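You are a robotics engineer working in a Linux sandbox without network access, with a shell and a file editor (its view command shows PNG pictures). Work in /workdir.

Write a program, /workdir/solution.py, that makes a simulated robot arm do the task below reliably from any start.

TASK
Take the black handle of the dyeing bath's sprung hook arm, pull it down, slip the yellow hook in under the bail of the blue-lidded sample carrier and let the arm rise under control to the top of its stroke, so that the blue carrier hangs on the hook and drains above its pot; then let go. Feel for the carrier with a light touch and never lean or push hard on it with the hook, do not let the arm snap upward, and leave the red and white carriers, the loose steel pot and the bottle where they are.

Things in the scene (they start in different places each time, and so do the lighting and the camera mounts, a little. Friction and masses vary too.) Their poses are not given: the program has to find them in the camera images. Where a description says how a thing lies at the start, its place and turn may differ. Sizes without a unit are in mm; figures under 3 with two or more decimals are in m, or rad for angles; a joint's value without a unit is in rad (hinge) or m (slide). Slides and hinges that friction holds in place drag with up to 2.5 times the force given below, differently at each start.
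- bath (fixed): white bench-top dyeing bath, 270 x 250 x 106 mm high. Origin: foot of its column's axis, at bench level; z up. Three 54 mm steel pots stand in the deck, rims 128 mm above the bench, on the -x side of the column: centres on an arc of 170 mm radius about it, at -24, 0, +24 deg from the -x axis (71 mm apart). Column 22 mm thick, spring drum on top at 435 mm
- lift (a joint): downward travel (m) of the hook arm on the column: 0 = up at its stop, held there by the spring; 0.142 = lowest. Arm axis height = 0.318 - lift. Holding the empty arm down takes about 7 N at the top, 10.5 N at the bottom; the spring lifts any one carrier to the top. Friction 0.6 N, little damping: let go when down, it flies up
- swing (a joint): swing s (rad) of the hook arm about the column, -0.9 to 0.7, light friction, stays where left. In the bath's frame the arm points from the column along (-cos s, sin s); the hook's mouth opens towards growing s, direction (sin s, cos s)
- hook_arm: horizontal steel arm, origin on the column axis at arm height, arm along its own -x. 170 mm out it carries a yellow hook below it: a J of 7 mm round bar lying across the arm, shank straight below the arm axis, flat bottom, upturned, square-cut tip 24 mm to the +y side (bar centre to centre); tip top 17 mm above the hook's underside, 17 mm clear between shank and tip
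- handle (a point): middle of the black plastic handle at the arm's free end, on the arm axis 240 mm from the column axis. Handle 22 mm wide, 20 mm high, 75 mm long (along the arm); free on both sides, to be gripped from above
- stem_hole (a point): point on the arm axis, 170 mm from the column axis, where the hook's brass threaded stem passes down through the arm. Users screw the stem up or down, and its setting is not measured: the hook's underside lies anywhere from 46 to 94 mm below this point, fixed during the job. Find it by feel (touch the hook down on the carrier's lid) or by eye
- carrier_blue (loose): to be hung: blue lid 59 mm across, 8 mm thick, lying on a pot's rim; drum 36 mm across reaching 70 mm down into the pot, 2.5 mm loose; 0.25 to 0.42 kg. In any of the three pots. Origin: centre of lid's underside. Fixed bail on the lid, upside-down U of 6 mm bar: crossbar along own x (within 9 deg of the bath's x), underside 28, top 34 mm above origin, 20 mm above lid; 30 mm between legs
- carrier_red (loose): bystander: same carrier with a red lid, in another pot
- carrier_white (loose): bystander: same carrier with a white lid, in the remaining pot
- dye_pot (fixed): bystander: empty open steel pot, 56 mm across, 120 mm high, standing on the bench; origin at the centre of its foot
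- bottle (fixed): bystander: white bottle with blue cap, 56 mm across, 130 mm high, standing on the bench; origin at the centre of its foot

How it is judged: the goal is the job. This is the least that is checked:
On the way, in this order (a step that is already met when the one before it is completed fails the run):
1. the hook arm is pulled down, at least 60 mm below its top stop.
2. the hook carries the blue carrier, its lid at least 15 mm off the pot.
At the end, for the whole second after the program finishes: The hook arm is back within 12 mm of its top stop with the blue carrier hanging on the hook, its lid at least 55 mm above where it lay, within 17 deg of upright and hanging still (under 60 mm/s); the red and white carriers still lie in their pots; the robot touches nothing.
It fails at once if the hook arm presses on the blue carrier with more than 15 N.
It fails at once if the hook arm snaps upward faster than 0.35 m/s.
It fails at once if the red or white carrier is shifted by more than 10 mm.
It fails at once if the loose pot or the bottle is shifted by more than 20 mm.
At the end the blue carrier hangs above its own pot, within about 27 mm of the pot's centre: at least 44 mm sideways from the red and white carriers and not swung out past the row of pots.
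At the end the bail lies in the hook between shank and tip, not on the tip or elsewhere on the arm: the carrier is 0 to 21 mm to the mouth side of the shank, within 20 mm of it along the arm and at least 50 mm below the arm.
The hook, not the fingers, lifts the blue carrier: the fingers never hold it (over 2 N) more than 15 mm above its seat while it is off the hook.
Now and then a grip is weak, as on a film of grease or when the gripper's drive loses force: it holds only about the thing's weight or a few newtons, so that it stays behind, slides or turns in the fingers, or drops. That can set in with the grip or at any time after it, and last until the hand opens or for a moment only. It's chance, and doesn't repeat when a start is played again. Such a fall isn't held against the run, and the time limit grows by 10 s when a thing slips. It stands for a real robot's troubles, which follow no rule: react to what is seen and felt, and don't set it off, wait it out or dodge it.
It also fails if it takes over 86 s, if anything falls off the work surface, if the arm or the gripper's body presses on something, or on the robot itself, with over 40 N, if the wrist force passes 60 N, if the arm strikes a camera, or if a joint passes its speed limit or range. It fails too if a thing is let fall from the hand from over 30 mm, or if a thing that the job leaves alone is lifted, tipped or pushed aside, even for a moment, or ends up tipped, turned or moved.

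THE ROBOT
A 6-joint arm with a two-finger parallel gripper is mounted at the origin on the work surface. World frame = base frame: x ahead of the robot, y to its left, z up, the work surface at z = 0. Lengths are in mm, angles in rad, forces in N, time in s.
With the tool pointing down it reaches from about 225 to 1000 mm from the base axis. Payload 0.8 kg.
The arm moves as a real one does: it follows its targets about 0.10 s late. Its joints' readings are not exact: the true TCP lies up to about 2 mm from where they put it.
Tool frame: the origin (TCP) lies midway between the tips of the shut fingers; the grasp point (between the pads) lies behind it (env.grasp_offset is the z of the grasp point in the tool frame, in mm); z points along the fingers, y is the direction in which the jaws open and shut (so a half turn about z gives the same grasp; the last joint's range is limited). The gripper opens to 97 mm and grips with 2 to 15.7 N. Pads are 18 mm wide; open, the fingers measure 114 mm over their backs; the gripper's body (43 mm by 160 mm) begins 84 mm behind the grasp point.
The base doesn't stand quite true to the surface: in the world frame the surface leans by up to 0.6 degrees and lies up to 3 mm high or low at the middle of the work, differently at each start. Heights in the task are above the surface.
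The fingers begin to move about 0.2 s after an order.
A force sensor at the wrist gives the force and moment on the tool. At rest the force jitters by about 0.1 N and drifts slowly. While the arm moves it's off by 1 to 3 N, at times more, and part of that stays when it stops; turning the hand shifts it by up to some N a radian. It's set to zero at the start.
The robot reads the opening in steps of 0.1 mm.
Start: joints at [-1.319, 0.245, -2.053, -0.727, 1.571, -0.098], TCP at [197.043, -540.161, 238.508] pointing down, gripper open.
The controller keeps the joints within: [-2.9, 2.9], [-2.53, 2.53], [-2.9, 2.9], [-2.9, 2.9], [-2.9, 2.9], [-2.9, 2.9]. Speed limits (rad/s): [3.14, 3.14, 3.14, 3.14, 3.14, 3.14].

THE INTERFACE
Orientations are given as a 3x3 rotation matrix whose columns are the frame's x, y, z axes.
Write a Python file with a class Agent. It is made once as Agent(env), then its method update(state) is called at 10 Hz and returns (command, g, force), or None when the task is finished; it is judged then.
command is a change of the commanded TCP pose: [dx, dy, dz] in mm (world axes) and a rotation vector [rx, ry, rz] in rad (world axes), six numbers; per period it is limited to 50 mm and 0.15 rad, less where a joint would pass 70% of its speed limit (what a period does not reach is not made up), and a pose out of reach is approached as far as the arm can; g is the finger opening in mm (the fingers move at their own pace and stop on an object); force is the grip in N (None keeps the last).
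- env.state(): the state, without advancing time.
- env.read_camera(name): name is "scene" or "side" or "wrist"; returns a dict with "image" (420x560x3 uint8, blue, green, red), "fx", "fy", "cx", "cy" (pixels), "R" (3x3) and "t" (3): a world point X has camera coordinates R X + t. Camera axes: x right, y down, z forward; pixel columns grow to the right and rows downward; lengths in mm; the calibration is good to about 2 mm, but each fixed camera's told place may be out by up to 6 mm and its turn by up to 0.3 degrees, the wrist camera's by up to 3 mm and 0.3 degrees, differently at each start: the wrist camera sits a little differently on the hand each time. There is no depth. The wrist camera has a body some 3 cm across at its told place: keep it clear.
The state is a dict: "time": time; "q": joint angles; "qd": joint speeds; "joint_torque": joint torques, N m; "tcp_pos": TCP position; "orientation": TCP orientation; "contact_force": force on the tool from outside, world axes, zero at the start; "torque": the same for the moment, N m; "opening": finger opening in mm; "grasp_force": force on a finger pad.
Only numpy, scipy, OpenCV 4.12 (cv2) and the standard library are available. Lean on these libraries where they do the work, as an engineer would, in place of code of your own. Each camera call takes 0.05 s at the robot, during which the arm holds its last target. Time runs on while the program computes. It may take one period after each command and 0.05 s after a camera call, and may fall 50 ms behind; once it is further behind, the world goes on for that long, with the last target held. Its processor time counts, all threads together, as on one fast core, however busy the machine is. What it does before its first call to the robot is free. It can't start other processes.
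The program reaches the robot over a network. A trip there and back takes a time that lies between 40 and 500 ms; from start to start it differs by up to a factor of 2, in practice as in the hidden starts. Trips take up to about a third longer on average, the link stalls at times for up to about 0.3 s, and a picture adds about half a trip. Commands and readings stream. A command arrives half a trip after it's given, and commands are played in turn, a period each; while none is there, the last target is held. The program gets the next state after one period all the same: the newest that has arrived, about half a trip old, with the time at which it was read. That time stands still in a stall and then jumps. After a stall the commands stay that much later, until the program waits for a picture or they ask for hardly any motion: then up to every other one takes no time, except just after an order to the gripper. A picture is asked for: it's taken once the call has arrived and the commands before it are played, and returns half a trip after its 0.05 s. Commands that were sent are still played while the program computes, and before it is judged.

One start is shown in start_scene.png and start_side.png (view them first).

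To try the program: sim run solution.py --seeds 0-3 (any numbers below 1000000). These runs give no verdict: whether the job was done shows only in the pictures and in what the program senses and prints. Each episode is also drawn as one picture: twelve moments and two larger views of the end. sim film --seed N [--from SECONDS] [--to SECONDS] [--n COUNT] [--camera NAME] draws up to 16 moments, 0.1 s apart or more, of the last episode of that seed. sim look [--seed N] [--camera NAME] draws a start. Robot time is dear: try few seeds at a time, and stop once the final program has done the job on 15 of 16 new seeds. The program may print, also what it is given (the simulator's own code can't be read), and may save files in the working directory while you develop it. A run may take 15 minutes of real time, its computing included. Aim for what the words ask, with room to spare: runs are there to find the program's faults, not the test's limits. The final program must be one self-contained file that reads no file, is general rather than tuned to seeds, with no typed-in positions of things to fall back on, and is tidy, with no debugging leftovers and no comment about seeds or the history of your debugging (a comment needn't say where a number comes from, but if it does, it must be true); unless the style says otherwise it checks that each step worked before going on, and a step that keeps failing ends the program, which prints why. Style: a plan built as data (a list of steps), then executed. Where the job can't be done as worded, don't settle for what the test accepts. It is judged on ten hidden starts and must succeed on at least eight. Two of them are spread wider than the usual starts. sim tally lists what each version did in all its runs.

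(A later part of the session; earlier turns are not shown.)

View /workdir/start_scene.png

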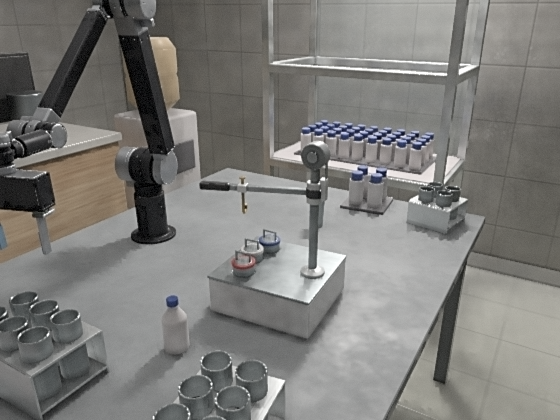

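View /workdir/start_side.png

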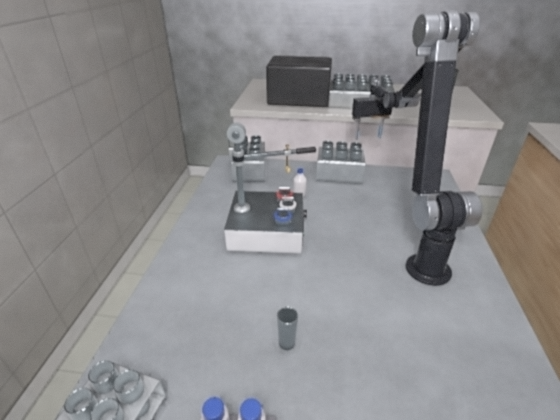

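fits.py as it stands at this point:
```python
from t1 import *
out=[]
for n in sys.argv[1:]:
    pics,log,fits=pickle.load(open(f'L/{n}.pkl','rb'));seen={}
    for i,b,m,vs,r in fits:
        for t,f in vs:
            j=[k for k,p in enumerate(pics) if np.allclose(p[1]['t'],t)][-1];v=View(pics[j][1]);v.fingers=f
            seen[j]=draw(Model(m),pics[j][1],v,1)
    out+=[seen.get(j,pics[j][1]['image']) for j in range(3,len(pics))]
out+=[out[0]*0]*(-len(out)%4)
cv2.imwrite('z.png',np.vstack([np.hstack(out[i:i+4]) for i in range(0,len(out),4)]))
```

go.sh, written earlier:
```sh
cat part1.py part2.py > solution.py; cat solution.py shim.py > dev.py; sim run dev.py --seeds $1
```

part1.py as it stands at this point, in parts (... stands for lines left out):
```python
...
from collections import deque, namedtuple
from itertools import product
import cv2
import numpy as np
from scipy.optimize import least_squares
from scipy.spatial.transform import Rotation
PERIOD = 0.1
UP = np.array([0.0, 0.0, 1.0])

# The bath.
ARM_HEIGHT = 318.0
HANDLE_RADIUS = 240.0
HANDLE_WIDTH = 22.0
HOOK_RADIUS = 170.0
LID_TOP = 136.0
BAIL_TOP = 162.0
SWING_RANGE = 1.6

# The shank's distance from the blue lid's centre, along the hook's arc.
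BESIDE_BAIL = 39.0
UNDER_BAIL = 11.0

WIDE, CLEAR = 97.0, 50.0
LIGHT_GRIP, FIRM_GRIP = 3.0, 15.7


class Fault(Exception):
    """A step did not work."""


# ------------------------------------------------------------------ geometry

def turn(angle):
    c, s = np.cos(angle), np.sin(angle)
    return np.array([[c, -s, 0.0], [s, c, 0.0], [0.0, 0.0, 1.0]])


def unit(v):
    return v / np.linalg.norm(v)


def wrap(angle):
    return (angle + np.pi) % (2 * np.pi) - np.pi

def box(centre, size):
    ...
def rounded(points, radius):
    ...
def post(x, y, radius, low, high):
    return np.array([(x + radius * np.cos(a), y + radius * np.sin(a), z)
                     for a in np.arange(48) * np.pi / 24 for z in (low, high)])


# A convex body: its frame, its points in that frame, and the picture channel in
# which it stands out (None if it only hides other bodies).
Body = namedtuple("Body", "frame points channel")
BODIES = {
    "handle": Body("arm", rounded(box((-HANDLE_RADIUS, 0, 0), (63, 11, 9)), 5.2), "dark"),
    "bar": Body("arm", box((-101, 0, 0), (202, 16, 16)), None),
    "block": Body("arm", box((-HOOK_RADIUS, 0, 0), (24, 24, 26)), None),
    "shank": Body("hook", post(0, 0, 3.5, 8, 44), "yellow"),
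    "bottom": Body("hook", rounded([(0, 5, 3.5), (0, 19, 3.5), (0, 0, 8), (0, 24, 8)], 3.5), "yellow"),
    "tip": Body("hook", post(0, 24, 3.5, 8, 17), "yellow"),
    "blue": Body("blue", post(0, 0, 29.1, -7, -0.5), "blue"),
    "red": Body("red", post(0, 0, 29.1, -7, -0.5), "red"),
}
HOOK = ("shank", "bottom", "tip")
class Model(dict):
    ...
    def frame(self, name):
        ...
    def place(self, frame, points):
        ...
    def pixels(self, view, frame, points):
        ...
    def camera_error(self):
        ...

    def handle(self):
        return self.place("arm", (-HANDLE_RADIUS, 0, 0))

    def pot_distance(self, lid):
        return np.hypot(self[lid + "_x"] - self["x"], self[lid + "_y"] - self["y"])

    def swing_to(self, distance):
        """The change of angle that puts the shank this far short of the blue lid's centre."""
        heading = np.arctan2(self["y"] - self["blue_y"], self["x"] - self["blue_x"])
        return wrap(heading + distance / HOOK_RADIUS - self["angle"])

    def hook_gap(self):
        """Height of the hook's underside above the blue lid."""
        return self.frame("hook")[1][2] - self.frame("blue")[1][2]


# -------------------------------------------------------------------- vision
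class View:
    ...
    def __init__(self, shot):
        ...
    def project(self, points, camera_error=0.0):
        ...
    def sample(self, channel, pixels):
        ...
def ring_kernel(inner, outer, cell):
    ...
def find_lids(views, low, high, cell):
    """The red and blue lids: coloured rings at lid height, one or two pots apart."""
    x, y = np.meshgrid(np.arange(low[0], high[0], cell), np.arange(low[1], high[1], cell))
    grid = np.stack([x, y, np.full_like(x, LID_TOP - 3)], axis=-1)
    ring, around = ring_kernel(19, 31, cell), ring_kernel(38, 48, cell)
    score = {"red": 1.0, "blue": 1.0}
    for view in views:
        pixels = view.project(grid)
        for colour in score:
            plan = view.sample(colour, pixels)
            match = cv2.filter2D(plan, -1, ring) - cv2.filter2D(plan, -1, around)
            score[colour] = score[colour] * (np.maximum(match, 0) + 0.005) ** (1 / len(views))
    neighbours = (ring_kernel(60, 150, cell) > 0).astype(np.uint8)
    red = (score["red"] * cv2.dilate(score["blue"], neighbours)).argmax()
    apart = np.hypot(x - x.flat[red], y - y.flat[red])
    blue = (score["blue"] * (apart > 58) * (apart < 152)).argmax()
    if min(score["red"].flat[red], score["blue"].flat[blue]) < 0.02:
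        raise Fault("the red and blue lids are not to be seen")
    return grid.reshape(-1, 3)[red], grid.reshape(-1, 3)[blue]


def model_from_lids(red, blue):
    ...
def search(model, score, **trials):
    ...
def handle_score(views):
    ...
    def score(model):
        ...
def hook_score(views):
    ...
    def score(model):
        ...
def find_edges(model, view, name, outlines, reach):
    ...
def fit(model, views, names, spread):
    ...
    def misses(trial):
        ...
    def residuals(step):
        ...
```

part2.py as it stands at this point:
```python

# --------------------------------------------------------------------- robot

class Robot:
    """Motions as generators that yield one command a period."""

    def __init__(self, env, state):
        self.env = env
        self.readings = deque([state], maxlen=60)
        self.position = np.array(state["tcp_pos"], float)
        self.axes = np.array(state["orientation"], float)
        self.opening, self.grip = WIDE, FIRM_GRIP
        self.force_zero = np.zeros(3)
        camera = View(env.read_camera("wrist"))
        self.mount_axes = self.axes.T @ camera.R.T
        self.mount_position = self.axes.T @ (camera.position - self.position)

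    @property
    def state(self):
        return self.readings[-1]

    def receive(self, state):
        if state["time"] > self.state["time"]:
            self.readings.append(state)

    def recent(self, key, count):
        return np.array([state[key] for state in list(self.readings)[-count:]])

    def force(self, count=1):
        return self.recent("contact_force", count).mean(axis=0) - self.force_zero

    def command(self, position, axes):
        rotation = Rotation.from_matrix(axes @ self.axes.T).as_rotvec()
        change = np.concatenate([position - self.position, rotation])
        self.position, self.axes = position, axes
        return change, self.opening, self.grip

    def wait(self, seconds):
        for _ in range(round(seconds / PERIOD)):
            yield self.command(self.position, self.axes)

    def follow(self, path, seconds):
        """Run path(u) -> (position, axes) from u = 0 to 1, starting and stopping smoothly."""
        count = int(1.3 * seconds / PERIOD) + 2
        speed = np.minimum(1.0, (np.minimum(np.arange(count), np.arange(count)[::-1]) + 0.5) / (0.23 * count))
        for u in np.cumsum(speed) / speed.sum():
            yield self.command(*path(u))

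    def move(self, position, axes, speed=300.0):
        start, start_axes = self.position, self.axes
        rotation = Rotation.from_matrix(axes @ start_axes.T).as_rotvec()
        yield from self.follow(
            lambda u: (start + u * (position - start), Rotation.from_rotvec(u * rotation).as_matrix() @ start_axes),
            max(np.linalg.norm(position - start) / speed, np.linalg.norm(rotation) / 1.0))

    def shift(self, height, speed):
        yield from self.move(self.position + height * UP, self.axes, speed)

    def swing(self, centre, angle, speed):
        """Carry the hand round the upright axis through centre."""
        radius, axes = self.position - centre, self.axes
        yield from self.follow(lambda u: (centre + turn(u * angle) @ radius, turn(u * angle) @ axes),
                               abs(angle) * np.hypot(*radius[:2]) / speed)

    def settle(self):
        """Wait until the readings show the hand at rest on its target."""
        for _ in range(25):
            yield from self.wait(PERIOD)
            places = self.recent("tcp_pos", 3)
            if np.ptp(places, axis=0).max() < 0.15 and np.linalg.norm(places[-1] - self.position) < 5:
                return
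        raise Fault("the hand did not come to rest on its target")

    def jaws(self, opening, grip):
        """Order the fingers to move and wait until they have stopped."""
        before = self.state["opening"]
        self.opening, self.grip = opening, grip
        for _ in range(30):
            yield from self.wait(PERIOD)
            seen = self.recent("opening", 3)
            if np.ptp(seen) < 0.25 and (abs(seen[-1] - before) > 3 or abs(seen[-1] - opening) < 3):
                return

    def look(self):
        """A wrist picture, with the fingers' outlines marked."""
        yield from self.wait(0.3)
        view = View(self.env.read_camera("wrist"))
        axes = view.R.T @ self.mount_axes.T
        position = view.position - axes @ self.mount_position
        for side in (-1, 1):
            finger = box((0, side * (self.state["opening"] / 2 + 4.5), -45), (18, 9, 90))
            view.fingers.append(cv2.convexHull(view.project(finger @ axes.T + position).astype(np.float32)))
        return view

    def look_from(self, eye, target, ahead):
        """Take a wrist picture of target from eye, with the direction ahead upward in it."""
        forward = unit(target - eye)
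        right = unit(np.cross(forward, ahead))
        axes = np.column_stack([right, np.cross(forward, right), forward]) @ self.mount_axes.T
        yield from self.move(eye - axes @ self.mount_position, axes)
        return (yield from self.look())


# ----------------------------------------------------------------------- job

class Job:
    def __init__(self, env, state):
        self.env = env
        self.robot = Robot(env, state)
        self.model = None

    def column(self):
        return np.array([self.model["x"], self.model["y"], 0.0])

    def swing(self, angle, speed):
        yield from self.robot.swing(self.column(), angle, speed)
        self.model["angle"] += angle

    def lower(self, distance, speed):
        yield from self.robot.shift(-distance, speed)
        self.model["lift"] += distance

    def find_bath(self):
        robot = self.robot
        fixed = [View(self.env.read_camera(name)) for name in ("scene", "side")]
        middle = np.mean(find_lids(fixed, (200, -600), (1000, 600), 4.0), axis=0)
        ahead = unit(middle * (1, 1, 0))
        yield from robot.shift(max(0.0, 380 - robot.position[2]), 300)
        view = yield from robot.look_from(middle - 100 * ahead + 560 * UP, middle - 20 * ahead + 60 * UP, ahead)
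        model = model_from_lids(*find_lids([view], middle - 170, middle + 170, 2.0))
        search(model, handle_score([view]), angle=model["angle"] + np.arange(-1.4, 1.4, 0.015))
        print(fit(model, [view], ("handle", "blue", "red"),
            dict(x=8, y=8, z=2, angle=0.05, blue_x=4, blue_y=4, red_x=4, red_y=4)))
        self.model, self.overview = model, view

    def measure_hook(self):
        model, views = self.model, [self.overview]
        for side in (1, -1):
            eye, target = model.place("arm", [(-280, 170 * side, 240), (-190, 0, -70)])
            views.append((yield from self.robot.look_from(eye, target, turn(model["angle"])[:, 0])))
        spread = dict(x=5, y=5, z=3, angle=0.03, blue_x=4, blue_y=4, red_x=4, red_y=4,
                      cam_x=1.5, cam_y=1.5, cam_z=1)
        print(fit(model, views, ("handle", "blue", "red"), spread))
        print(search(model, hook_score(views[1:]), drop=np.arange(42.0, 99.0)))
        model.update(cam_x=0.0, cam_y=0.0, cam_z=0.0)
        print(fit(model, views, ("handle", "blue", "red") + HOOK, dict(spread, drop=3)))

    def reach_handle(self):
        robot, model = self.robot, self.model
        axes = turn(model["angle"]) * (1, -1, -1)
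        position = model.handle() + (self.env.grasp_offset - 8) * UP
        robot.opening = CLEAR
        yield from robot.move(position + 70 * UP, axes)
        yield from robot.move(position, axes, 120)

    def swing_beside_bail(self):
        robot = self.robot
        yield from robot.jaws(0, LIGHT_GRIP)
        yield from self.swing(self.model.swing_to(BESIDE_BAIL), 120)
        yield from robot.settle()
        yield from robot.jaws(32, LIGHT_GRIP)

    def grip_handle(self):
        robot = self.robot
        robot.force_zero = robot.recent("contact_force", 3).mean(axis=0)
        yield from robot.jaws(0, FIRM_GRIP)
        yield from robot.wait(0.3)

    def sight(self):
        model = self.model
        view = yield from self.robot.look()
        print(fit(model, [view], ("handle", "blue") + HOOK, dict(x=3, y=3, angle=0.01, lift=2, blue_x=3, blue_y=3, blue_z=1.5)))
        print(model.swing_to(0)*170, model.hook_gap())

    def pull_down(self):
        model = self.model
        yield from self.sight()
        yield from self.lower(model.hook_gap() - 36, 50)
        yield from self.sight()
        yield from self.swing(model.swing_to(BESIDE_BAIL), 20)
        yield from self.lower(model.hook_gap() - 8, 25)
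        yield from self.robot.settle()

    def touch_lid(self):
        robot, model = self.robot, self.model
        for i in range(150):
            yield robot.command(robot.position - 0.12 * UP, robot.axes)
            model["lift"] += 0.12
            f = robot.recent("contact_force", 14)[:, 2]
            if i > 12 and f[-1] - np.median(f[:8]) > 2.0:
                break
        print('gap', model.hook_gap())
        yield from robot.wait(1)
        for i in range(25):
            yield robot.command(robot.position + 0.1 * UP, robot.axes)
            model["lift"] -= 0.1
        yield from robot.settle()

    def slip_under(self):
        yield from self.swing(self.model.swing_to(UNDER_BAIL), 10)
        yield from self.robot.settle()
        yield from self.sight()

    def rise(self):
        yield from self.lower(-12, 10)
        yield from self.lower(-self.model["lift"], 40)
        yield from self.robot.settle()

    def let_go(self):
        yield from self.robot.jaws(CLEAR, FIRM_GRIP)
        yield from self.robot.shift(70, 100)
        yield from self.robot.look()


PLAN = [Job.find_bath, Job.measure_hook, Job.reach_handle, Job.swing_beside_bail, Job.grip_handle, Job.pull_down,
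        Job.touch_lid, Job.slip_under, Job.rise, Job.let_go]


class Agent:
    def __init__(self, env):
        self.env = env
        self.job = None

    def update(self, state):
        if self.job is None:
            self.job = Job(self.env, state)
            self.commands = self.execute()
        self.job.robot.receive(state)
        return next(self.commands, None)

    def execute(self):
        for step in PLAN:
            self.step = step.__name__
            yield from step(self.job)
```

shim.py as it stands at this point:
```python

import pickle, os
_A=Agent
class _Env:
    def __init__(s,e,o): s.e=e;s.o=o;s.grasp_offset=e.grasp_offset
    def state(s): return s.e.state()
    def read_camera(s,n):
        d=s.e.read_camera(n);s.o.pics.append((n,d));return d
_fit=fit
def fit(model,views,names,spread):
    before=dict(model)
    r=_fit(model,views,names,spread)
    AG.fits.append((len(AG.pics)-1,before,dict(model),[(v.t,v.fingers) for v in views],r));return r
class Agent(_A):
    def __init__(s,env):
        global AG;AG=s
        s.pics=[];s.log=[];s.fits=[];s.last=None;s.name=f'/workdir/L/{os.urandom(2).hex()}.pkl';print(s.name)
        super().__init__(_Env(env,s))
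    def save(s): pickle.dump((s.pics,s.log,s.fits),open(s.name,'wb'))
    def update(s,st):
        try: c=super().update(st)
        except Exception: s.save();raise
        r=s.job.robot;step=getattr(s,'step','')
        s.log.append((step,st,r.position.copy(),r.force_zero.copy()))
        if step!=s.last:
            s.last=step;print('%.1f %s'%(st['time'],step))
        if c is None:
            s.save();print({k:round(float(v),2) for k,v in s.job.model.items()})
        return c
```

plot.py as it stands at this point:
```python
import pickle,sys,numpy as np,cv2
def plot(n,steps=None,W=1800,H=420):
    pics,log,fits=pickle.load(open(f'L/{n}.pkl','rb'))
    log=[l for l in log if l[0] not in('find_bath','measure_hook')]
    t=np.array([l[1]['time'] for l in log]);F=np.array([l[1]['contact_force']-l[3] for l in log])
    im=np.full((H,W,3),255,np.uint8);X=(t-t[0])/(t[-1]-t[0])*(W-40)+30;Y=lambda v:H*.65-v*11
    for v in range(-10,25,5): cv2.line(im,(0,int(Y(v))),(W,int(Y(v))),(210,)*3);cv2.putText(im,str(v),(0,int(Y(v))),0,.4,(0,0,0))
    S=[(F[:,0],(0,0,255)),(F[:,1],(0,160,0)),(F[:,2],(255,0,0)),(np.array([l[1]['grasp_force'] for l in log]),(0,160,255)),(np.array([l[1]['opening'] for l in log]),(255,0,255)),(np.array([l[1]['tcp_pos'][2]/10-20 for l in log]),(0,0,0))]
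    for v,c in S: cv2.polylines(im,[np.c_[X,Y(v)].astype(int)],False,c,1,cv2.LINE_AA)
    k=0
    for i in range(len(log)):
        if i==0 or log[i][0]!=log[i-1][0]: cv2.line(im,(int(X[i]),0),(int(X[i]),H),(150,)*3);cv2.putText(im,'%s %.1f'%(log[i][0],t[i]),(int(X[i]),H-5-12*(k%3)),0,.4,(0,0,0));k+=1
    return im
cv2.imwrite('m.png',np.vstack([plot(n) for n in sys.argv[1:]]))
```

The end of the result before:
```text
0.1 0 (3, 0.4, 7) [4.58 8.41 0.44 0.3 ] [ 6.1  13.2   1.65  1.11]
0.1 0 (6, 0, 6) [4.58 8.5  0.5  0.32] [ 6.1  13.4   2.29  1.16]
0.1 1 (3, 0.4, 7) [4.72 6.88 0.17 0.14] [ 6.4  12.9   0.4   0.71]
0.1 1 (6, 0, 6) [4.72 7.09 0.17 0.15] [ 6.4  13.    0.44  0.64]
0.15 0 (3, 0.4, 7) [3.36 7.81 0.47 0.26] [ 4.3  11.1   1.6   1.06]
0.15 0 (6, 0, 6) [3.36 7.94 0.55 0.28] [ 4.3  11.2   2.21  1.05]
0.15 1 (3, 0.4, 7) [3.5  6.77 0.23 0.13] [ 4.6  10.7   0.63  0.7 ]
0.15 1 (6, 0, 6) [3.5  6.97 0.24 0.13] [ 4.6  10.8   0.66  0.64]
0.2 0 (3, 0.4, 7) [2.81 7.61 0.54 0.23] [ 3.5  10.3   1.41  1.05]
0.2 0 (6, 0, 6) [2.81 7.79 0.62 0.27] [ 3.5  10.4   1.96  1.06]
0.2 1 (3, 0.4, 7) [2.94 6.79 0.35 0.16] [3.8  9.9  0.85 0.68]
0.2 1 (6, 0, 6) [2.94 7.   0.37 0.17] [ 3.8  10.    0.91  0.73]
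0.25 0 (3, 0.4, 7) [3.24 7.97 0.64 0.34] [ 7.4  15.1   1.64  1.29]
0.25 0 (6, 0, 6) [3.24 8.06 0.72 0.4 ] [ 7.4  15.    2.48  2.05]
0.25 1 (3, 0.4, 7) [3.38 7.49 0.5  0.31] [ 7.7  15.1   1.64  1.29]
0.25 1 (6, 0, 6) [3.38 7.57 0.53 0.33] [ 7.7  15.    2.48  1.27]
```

```bash
cd /workdir; python3 - <<'E'
s=open('part1.py').read()
s=s.replace('(202, 16, 16)','(202, 12, 14)').replace('(24, 24, 26)','(22, 20, 21)')
s=s.replace('''BAIL_TOP = 162.0
SWING_RANGE = 1.6
''','''BAIL_HEIGHT = 26.0      # top of the bail above the lid
HANGING_GAP = 13.0      # hook's underside above the lid of a carrier that hangs on it
''')
s=s.replace('''UNDER_BAIL = 11.0
''','''UNDER_BAIL = 11.0
# The hook passes under the bail with its underside 0 to 3 mm above the lid.
CLEARANCE = 1.3
''')
s=s.replace('''LIGHT_GRIP, FIRM_GRIP = 3.0, 15.7
''','''LIGHT_GRIP, FIRM_GRIP = 3.0, 15.7
MAX_FAILURES = 3
''')
s=s.replace('''    """A step did not work."""
''','''    """A step did not work."""


class Slip(Fault):
    """The handle has moved in the fingers."""


def require(condition, complaint):
    if not condition:
        raise Fault(complaint)
''')
s=s.replace('''    if min(score["red"].flat[red], score["blue"].flat[blue]) < 0.02:
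        raise Fault("the red and blue lids are not to be seen")
''','''    require(min(score["red"].flat[red], score["blue"].flat[blue]) > 0.02,
            "the red and blue lids are not to be seen")
''')
a=s.index('    def swing_to');b=s.index('    def hook_gap')
s=s[:a]+'''    def heading(self, point):
        """The angle at which the arm passes over a point."""
        return np.arctan2(self["y"] - point[1], self["x"] - point[0])

    def lid_ahead(self):
        """How far the blue lid's centre lies to the mouth side of the shank."""
        return HOOK_RADIUS * wrap(self["angle"] - self.heading(self.frame("blue")[1]))

'''+s[b:]
open('part1.py','w').write(s)

s=open('part2.py').read()
s=s[:s.index('# ----------------------------------------------------------------------- job')]
s=s.replace('''        if state["time"] > self.state["time"]:
            self.readings.append(state)
''','''        self.fresh = state["time"] > self.state["time"]
        if self.fresh:
            self.readings.append(state)
''').replace('''        self.position = np.array(state["tcp_pos"], float)
''','''        self.fresh = True
        self.position = np.array(state["tcp_pos"], float)
''').replace('''    def receive(''','''    @property
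    def height(self):
        return self.state["tcp_pos"][2]

    def receive(''')
a=s.index('    def swing(self');b=s.index('    def settle')
s=s[:a]+'''    def swing(self, centre, angle, speed):
        """Carry the hand round the upright axis through centre."""
        radius, axes = self.position - centre, self.axes
        yield from self.follow(lambda u: (centre + turn(u * angle) @ radius, turn(u * angle) @ axes),
                               abs(angle) * np.hypot(*radius[:2]) / speed)

    def nudge(self, rise, centre=0.0, angle=0.0):
        """One period's small rise and swing; none while the readings stall."""
        if not self.fresh:
            rise = angle = 0.0
        return self.command(centre + turn(angle) @ (self.position - centre) + rise * UP,
                            turn(angle) @ self.axes)

'''+s[b:]
s=s.replace('''        """Wait until the readings show the hand at rest on its target."""
        for _ in range(25):
            yield from self.wait(PERIOD)
            places = self.recent("tcp_pos", 3)
            if np.ptp(places, axis=0).max() < 0.15 and np.linalg.norm(places[-1] - self.position) < 5:
''','''        """Wait until the readings show the hand at rest near its target."""
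        yield from self.wait(0.2)
        for _ in range(30):
            yield from self.wait(PERIOD)
            places = self.recent("tcp_pos", 3)
            if np.ptp(places, axis=0).max() < 0.4 and np.linalg.norm(places[-1] - self.position) < 10:
''')
s=s.replace('''        yield from self.wait(0.3)
        view =''','''        yield from self.settle()
        view =''')
s+='''# ----------------------------------------------------------------------- job

class Job:
    """The steps. Each is a generator of commands that raises Fault if it did not work."""

    def __init__(self, env, state):
        self.env = env
        self.robot = Robot(env, state)
        self.model = None
        self.overview = None
        self.anchor = None          # hand position, arm angle and lift, while the handle is held
        self.top_height = None      # hand height with the arm at its stop
        self.gripped_width = None
        self.lid_height = None      # hand height with the hook on the lid
        self.sinking_lag = None     # hand height above its target while it moves down

    # Helpers for the held arm.

    def column(self):
        return np.array([self.model["x"], self.model["y"], 0.0])

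    def arm_force(self, count=1):
        """Force on the hand: towards the column, towards the hook's mouth, and up."""
        return self.robot.force(count) @ turn(self.model["angle"])

    def set_anchor(self):
        self.anchor = (self.robot.state["tcp_pos"], self.model["angle"], self.model["lift"])

    def track_arm(self):
        """Move the model's arm along with the hand that holds it."""
        if self.anchor is not None:
            (start, angle, lift), now = self.anchor, self.robot.state["tcp_pos"]
            self.model["angle"] = angle + wrap(self.model.heading(now) - self.model.heading(start))
            self.model["lift"] = lift + start[2] - now[2]

    def watch_grip(self):
        state = self.robot.state
        if abs(state["opening"] - self.gripped_width) > 2 or state["grasp_force"] < FIRM_GRIP / 2:
            raise Slip("the fingers lost their hold on the handle")
        require(np.linalg.norm(self.robot.force()) < 35, "the arm is jammed")

    def watch_spring(self):
        self.watch_grip()
        if self.top_height - self.robot.height > 6 and self.robot.force(2)[2] < 4:
            raise Slip("the spring's pull is not felt: the handle slides in the fingers")

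    def travel(self, rise, speed):
        """Move the held arm up or down, giving way to force along it."""
        robot = self.robot
        start, along, give = robot.position, turn(self.model["angle"])[:, 0], 0.0

        def path(u):
            nonlocal give
            push = self.arm_force(2)[0] * robot.fresh
            give += 0.015 * (push - np.clip(push, -2, 2))
            return start + u * rise * UP + give * along, robot.axes
        yield from robot.follow(path, abs(rise) / speed)

    def sight(self):
        """Measure where the held arm is in relation to the lids."""
        model = self.model
        view = yield from self.robot.look()
        expected = model["lift"]
        seen = Model(model)
        support = fit(seen, [view], ("handle", "blue", "red"),
                      dict(x=2, y=2, angle=0.01, lift=3, blue_x=1.5, blue_y=1.5, cam_x=2, cam_y=2))
        if support["handle"] < 10 or abs(seen["lift"] - expected) > 6:
            raise Slip("the handle is not where it was gripped")
        model.update(seen)
        self.set_anchor()

    def glide(self, lid_ahead, height):
        """Swing the hook until the lid is this far ahead, holding the hand's measured height."""
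        robot, model = self.robot, self.model
        direction = np.sign(model.lid_ahead() - lid_ahead)
        rest, covered = self.arm_force(3), 0.0
        for _ in range(200):
            remaining = direction * (model.lid_ahead() - lid_ahead)
            if remaining < 0.8:
                return
            push = self.arm_force(2) - rest
            require(-direction * push[1] < 3.5 and push[2] < 6, "the hook is blocked")
            error = height - robot.height
            speed = min(2.5 + 0.4 * covered, 5.5, 1.5 + 1.2 * remaining)
            advance = PERIOD * speed * np.clip((0.8 - abs(error)) / 0.45, 0, 1)
            covered += advance
            yield robot.nudge(np.clip(0.15 * error, -0.4, 0.4), self.column(), -direction * advance / HOOK_RADIUS)
        raise Fault("the hook did not arrive")

    # The steps of the plan.

    def find_bath(self):
        robot = self.robot
        fixed = [View(self.env.read_camera(name)) for name in ("scene", "side")]
        middle = np.mean(find_lids(fixed, (200, -600), (1000, 600), 4.0), axis=0)
        ahead = unit(middle * (1, 1, 0))
        yield from robot.shift(max(0.0, 380 - robot.position[2]), 300)
        view = yield from robot.look_from(middle - 100 * ahead + 560 * UP, middle - 20 * ahead + 60 * UP, ahead)
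        model = model_from_lids(*find_lids([view], middle - 170, middle + 170, 2.0))
        search(model, handle_score([view]), angle=model["angle"] + np.arange(-1.4, 1.4, 0.015))
        support = fit(model, [view], ("handle", "blue", "red"),
                      dict(x=8, y=8, z=2, angle=0.05, blue_x=4, blue_y=4, red_x=4, red_y=4))
        require(support["handle"] > 25, "the handle is not to be seen")
        self.model, self.overview = model, view

    def measure_hook(self):
        model, views = self.model, [self.overview]
        for side in (1, -1):
            eye, target = model.place("arm", [(-280, 170 * side, 240), (-195, 0, -50)])
            views.append((yield from self.robot.look_from(eye, target, turn(model["angle"])[:, 0])))
        spread = dict(x=5, y=5, z=3, angle=0.03, blue_x=4, blue_y=4, red_x=4, red_y=4,
                      cam_x=1.5, cam_y=1.5, cam_z=1)
        fit(model, views, ("handle", "blue", "red"), spread)
        search(model, hook_score(views[1:]), drop=np.arange(42.0, 99.0))
        model.update(cam_x=0.0, cam_y=0.0, cam_z=0.0)
        support = fit(model, views, ("handle", "blue", "red") + HOOK, dict(spread, drop=3))
        require(support["handle"] > 70 and support["blue"] > 70, "the model does not fit the pictures")
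        require(sum(support[part] for part in HOOK) > 25, "the hook is not to be seen")

    def reach_handle(self):
        robot, model = self.robot, self.model
        axes = turn(model["angle"]) * (1, -1, -1)
        position = model.handle() + (self.env.grasp_offset - 4) * UP
        robot.opening = CLEAR
        yield from robot.move(position + 70 * UP, axes)
        free = robot.force(2)
        for command in robot.move(position, axes, 100):
            require(robot.force()[2] - free[2] < 10, "the fingers met something on the way down")
            yield command

    def close_on_handle(self, grip):
        yield from self.robot.jaws(0, grip)
        require(abs(self.robot.state["opening"] - HANDLE_WIDTH) < 3, "the handle is not between the fingers")

    def swing_beside_bail(self):
        """The long swing is made in a light grip, in which the handle can find its own place."""
        robot, model = self.robot, self.model
        angle = (BESIDE_BAIL - model.lid_ahead()) / HOOK_RADIUS
        if abs(angle) * HOOK_RADIUS > 4:
            yield from self.close_on_handle(LIGHT_GRIP)
            yield from robot.swing(self.column(), angle, 120)
            model["angle"] += angle
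            yield from robot.settle()
            yield from robot.jaws(HANDLE_WIDTH + 10, LIGHT_GRIP)

    def grip_handle(self):
        robot = self.robot
        yield from robot.settle()
        robot.force_zero = robot.recent("contact_force", 3).mean(axis=0)
        yield from self.close_on_handle(FIRM_GRIP)
        self.gripped_width, self.top_height = robot.state["opening"], robot.height
        self.set_anchor()
        require(robot.state["grasp_force"] > FIRM_GRIP / 2, "the grip is weak")

    def pull_down(self):
        """Bring the hook to just above the bails."""
        yield from self.travel(-12, 25)
        yield from self.travel(BAIL_HEIGHT + 6 - self.model.hook_gap() + self.robot.height - self.robot.position[2], 60)
        yield from self.sight()

    def line_up(self):
        """Bring the hook down beside the bail, to a little above the lid."""
        robot, model = self.robot, self.model
        yield from robot.swing(self.column(), (BESIDE_BAIL - model.lid_ahead()) / HOOK_RADIUS, 15)
        free = robot.force(3)[2]
        for command in self.travel(6 - model.hook_gap(), 15):
            require(robot.force()[2] - free < 3.5, "the hook met something on the way down")
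            yield command
        yield from robot.settle()

    def touch_lid(self):
        """Sink slowly until the lid is felt."""
        robot = self.robot
        yield from robot.wait(PERIOD)
        trace = [(robot.height, robot.force(3)[2])] * 8
        while True:
            require(self.model.hook_gap() > -8, "the lid was not felt")
            yield robot.nudge(-0.13)
            trace.append((robot.height, robot.force()[2]))
            heights, forces = np.array(trace[-16:]).T
            pressed = forces - np.median(forces[:-4])
            if pressed[-1] > 1.8:
                break
        self.lid_height = heights[pressed < 0.7][-1]
        yield from robot.wait(0.3)
        self.sinking_lag = robot.height - robot.position[2]

    def lift_off(self):
        """Raise the hook to the middle of the gap under the bail.

        Joint friction leaves the hand some millimetres behind its target, so the
        height is set on the readings. If the swing to come leads away from the
        robot, the shoulder will turn as it does on the way down: that slack is
        taken up now, lest it raise the hook on the way.
        """
        robot = self.robot
        for _ in range(80):
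            error = self.lid_height + CLEARANCE - robot.height
            if abs(error) < 0.3:
                break
            yield robot.nudge(np.clip(0.15 * error, -0.4, 0.4))
        require(abs(error) < 0.3, "the hook did not lift off the lid")
        if turn(self.model["angle"])[:, 1] @ unit(robot.position * (1, 1, 0)) > 0.0:
            slack = robot.position[2] - (robot.height - self.sinking_lag)
            yield from robot.shift(-0.75 * slack, 20)
        yield from robot.wait(0.2)

    def slip_under(self):
        height = self.lid_height + CLEARANCE
        try:
            yield from self.glide(UNDER_BAIL, height)
        except Fault:
            yield from self.glide(BESIDE_BAIL, height)
            yield from self.travel(8, 15)
            yield from self.sight()
            raise
        yield from self.sight()
        if self.model.lid_ahead() > UNDER_BAIL + 3:
            yield from self.glide(UNDER_BAIL, height)

    def take_load(self):
        """Rise until the hook has lifted the carrier off its seat."""
        robot, empty = self.robot, []
        for command in self.travel(28, 16):
            if robot.height < self.lid_height + 9:
                empty.append(robot.force()[2])
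            require(robot.force(2)[2] > -3, "the hook is caught")
            yield command
        yield from robot.wait(0.2)
        require(np.median(empty[-4:] or 0.0) - robot.force(3)[2] > 1.2, "the carrier's weight is not felt")

    def rise_to_stop(self):
        """Follow the arm up until the stop takes the spring's pull."""
        robot = self.robot
        if self.anchor is None:
            return
        for command in self.travel(max(self.top_height - 6 - robot.position[2], 0.0), 45):
            if robot.force(2)[2] < -4:
                break
            yield command
        for _ in range(50):
            if robot.force(2)[2] < -1 or robot.height > self.top_height + 2:
                break
            yield robot.nudge(0.6)
        yield from robot.settle()

    def let_go(self):
        robot, model = self.robot, self.model
        yield from robot.jaws(CLEAR, FIRM_GRIP)
        require(robot.state["opening"] > CLEAR - 10, "the fingers did not open")
        self.anchor, model["lift"] = None, 0.0
        yield from robot.shift(model.handle()[2] + 60 - robot.position[2], 120)

    def inspect(self):
        """See that the arm is at the top and the carrier hangs in the hook."""
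        model = self.model
        view = yield from self.robot.look()
        search(model, handle_score([view]), angle=model["angle"] + np.arange(-0.3, 0.3, 0.01))
        support = fit(model, [view], ("handle",), dict(x=1.5, y=1.5, angle=0.02, lift=3))
        require(support["handle"] > 25 and model["lift"] < 10, "the arm is not seen at its top stop")
        model["lift"] = 0.0
        x, y, z = model.place("hook", (0, UNDER_BAIL, -HANGING_GAP))
        hung = Model(model, blue_x=x, blue_y=y, blue_z=z - model["z"] - LID_TOP)
        support = fit(hung, [view], ("blue",), dict(blue_x=5, blue_y=5, blue_z=3))
        require(support["blue"] > 28 and abs(hung.hook_gap() - HANGING_GAP) < 8 and 0 < hung.lid_ahead() < 21,
                "the blue carrier does not hang in the hook")


# ---------------------------------------------------------------------- plan

# watch runs every period of the step; fallback names the step to go on with if it fails.
# After a slip the arm is always brought back up and gripped afresh.
Step = namedtuple("Step", "name action watch fallback")
PLAN = [
    Step("find the bath", Job.find_bath, None, "find the bath"),
    Step("measure the hook", Job.measure_hook, None, "find the bath"),
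    Step("reach the handle", Job.reach_handle, None, "let go"),
    Step("swing beside the bail", Job.swing_beside_bail, None, "let go"),
    Step("grip the handle", Job.grip_handle, None, "let go"),
    Step("pull down", Job.pull_down, Job.watch_spring, "rise to the stop"),
    Step("line up", Job.line_up, Job.watch_spring, "rise to the stop"),
    Step("touch the lid", Job.touch_lid, Job.watch_spring, "rise to the stop"),
    Step("lift off", Job.lift_off, Job.watch_spring, "rise to the stop"),
    Step("slip under the bail", Job.slip_under, Job.watch_spring, "line up"),
    Step("take the load", Job.take_load, Job.watch_grip, "rise to the stop"),
    Step("rise to the stop", Job.rise_to_stop, None, "rise to the stop"),
    Step("let go", Job.let_go, None, "let go"),
    Step("inspect", Job.inspect, None, "reach the handle"),
]
STEP_INDEX = {step.name: index for index, step in enumerate(PLAN)}
AFTER_SLIP = "rise to the stop"


class Agent:
    def __init__(self, env):
        self.env = env
        self.job = None
        self.commands = self.execute()

    def update(self, state):
        if self.job is None:
            self.job = Job(self.env, state)
        self.job.robot.receive(state)
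        self.job.track_arm()
        return next(self.commands, None)

    def perform(self, step):
        for command in step.action(self.job):
            yield command
            if step.watch:
                step.watch(self.job)

    def execute(self):
        failures, index = [0] * len(PLAN), 0
        while index < len(PLAN):
            step = PLAN[index]
            try:
                yield from self.perform(step)
                index += 1
            except Fault as fault:
                print(f"{self.job.robot.state['time']:.1f} s, {step.name}: {fault}")
                failures[index] += 1
                if failures[index] >= MAX_FAILURES:
                    print(f"Giving up: '{step.name}' failed {MAX_FAILURES} times.")
                    yield from self.leave_safe()
                    return
                index = STEP_INDEX[AFTER_SLIP if isinstance(fault, Slip) else step.fallback]
        print("Done: the blue carrier hangs on the hook.")

    def leave_safe(self):
        """Never stop with the spring held down."""
        if self.job.anchor is not None:
            try:
                yield from self.job.rise_to_stop()
                yield from self.job.let_go()
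            except Fault as fault:
                print(f"Could not let go: {fault}")
'''
open('part2.py','w').write(s)
s=open('shim.py').read()
s=s.replace("    def save(s)","""    def perform(s,step):
        s.step=step.name;m=s.job.model
        s.notes.append('%.1f %s'%(s.job.robot.state['time'],step.name.split()[0])+('' if m is None or s.job.anchor is None else ' [a%.1f g%.1f]'%(m.lid_ahead(),m.hook_gap())))
        yield from super().perform(step)
    def save(s)""").replace("s.pics=[];","s.notes=[];s.pics=[];")
s=s.replace("""        if step!=s.last:
            s.last=step;print('%.1f %s'%(st['time'],step))
""","""        if step!=s.last or len(s.log)%100==0: s.last=step;s.dirty=1
        if st['time']>84 and len(s.log)%10==0: s.save()
""").replace("s.save();print({k:round(float(v),2) for k,v in s.job.model.items()})","""s.save();print(' | '.join(s.notes))
            for i,b,m,v,r in s.fits[2:]: m=Model(m);print('  ',list(r.values()),'dlift %.1f ahead %.1f->%.1f gap %.1f pot %.1f drop %.1f'%(m['lift']-b['lift'],Model(b).lid_ahead(),m.lid_ahead(),m.hook_gap(),m.pot_distance('blue'),m['drop']),m.camera_error().round(1))""")
open('shim.py','w').write(s)
E
sed -i "s/not in('find_bath','measure_hook')/not in('find the bath','measure the hook')/" plot.py
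bash go.sh 8-10 | tee out.txt; ids=$(grep -o 'L/....' out.txt | cut -c3-); python3 plot.py $ids; python3 fits.py $ids
```

View /workdir/m.png

View /workdir/z.png

```text
seed 8: ran (51.34 s, 0.13 s of it while the program computed)
  peaks (forces smoothed over 0.04 s; joint_speed as a share of its limit): {'wrist_N': 17.13, 'joint_speed': 0.42}
  printed:
    /workdir/L/3e9f.pkl
    Done: the blue carrier hangs on the hook.
    0.0 find | 5.3 measure | 10.0 reach | 12.6 swing | 16.3 grip | 17.3 pull [a39.0 g103.9] | 20.0 line [a40.8 g41.2] | 24.2 touch [a40.5 g7.2] | 30.6 lift [a40.5 g-0.2] | 33.8 slip [a39.7 g1.3] | 40.6 take [a11.1 g1.8] | 43.5 rise [a10.8 g28.9] | 47.4 let [a10.4 g108.6] | 49.2 inspect
       [162, 218, 240, 30, 30, 34] dlift 0.0 ahead -16.0->-16.4 gap 103.9 pot 171.0 drop 78.1 [-0.9 -1.  -1.6]
       [25, 43, 40] dlift -4.0 ahead 40.9->40.8 gap 41.2 pot 170.4 drop 78.1 [ 1.1 -0.7 -1.6]
       [28, 54, 46] dlift -0.6 ahead 10.8->11.1 gap 1.8 pot 170.2 drop 78.1 [ 1.2 -0.4 -1.6]
       [82] dlift 2.4 ahead 8.4->10.9 gap 101.5 pot 170.7 drop 78.1 [ 1.2 -0.4 -1.6]
       [65] dlift 0.0 ahead 11.0->10.8 gap 13.8 pot 171.4 drop 78.1 [ 1.2 -0.4 -1.6]
seed 9: stopped at 86.00 s: out of time (86.0 s, 0.12 s of it while the program computed)
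  peaks (forces smoothed over 0.04 s; joint_speed as a share of its limit): {'wrist_N': 18.05, 'joint_speed': 0.39}
  printed:
    /workdir/L/df68.pkl
    27.7 s, line up: the hand did not come to rest on its target
    35.5 s, inspect: the blue carrier does not hang in the hook
    50.7 s, line up: the hand did not come to rest on its target
    59.0 s, inspect: the blue carrier does not hang in the hook
seed 10: ran (51.62 s, 0.17 s of it while the program computed)
  peaks (forces smoothed over 0.04 s; joint_speed as a share of its limit): {'wrist_N': 15.81, 'joint_speed': 0.4}
  printed:
    /workdir/L/2c41.pkl
    Done: the blue carrier hangs on the hook.
    0.0 find | 5.3 measure | 10.2 reach | 12.8 swing | 16.1 grip | 17.2 pull [a39.0 g89.7] | 19.6 line [a39.6 g36.8] | 23.2 touch [a39.1 g6.7] | 31.0 lift [a39.1 g-2.3] | 34.7 slip [a39.1 g-0.8] | 41.2 take [a10.6 g0.5] | 44.1 rise [a10.6 g22.5] | 47.6 let [a10.5 g93.3] | 49.5 inspect
       [105, 236, 186, 35, 48, 40] dlift 0.0 ahead 59.4->60.7 gap 89.7 pot 170.5 drop 92.3 [ 1.5 -1.4 -2. ]
       [28, 39, 58] dlift -1.4 ahead 39.0->39.6 gap 36.8 pot 170.8 drop 92.3 [ 3.2 -0.9 -2. ]
       [29, 39, 58] dlift -1.3 ahead 10.6->10.6 gap 0.5 pot 170.8 drop 92.3 [ 3.3 -0.7 -2. ]
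       [80] dlift 4.0 ahead 8.6->10.5 gap 85.7 pot 171.5 drop 92.3 [ 3.3 -0.7 -2. ]
       [62] dlift 0.0 ahead 11.0->10.6 gap 12.2 pot 171.8 drop 92.3 [ 3.3 -0.7 -2. ]
seed 8 drawn, picture: /workdir/pics/film_22_8.png
seed 9 drawn, picture: /workdir/pics/film_22_9.png
seed 10 drawn, picture: /workdir/pics/film_22_10.png
3 run
```

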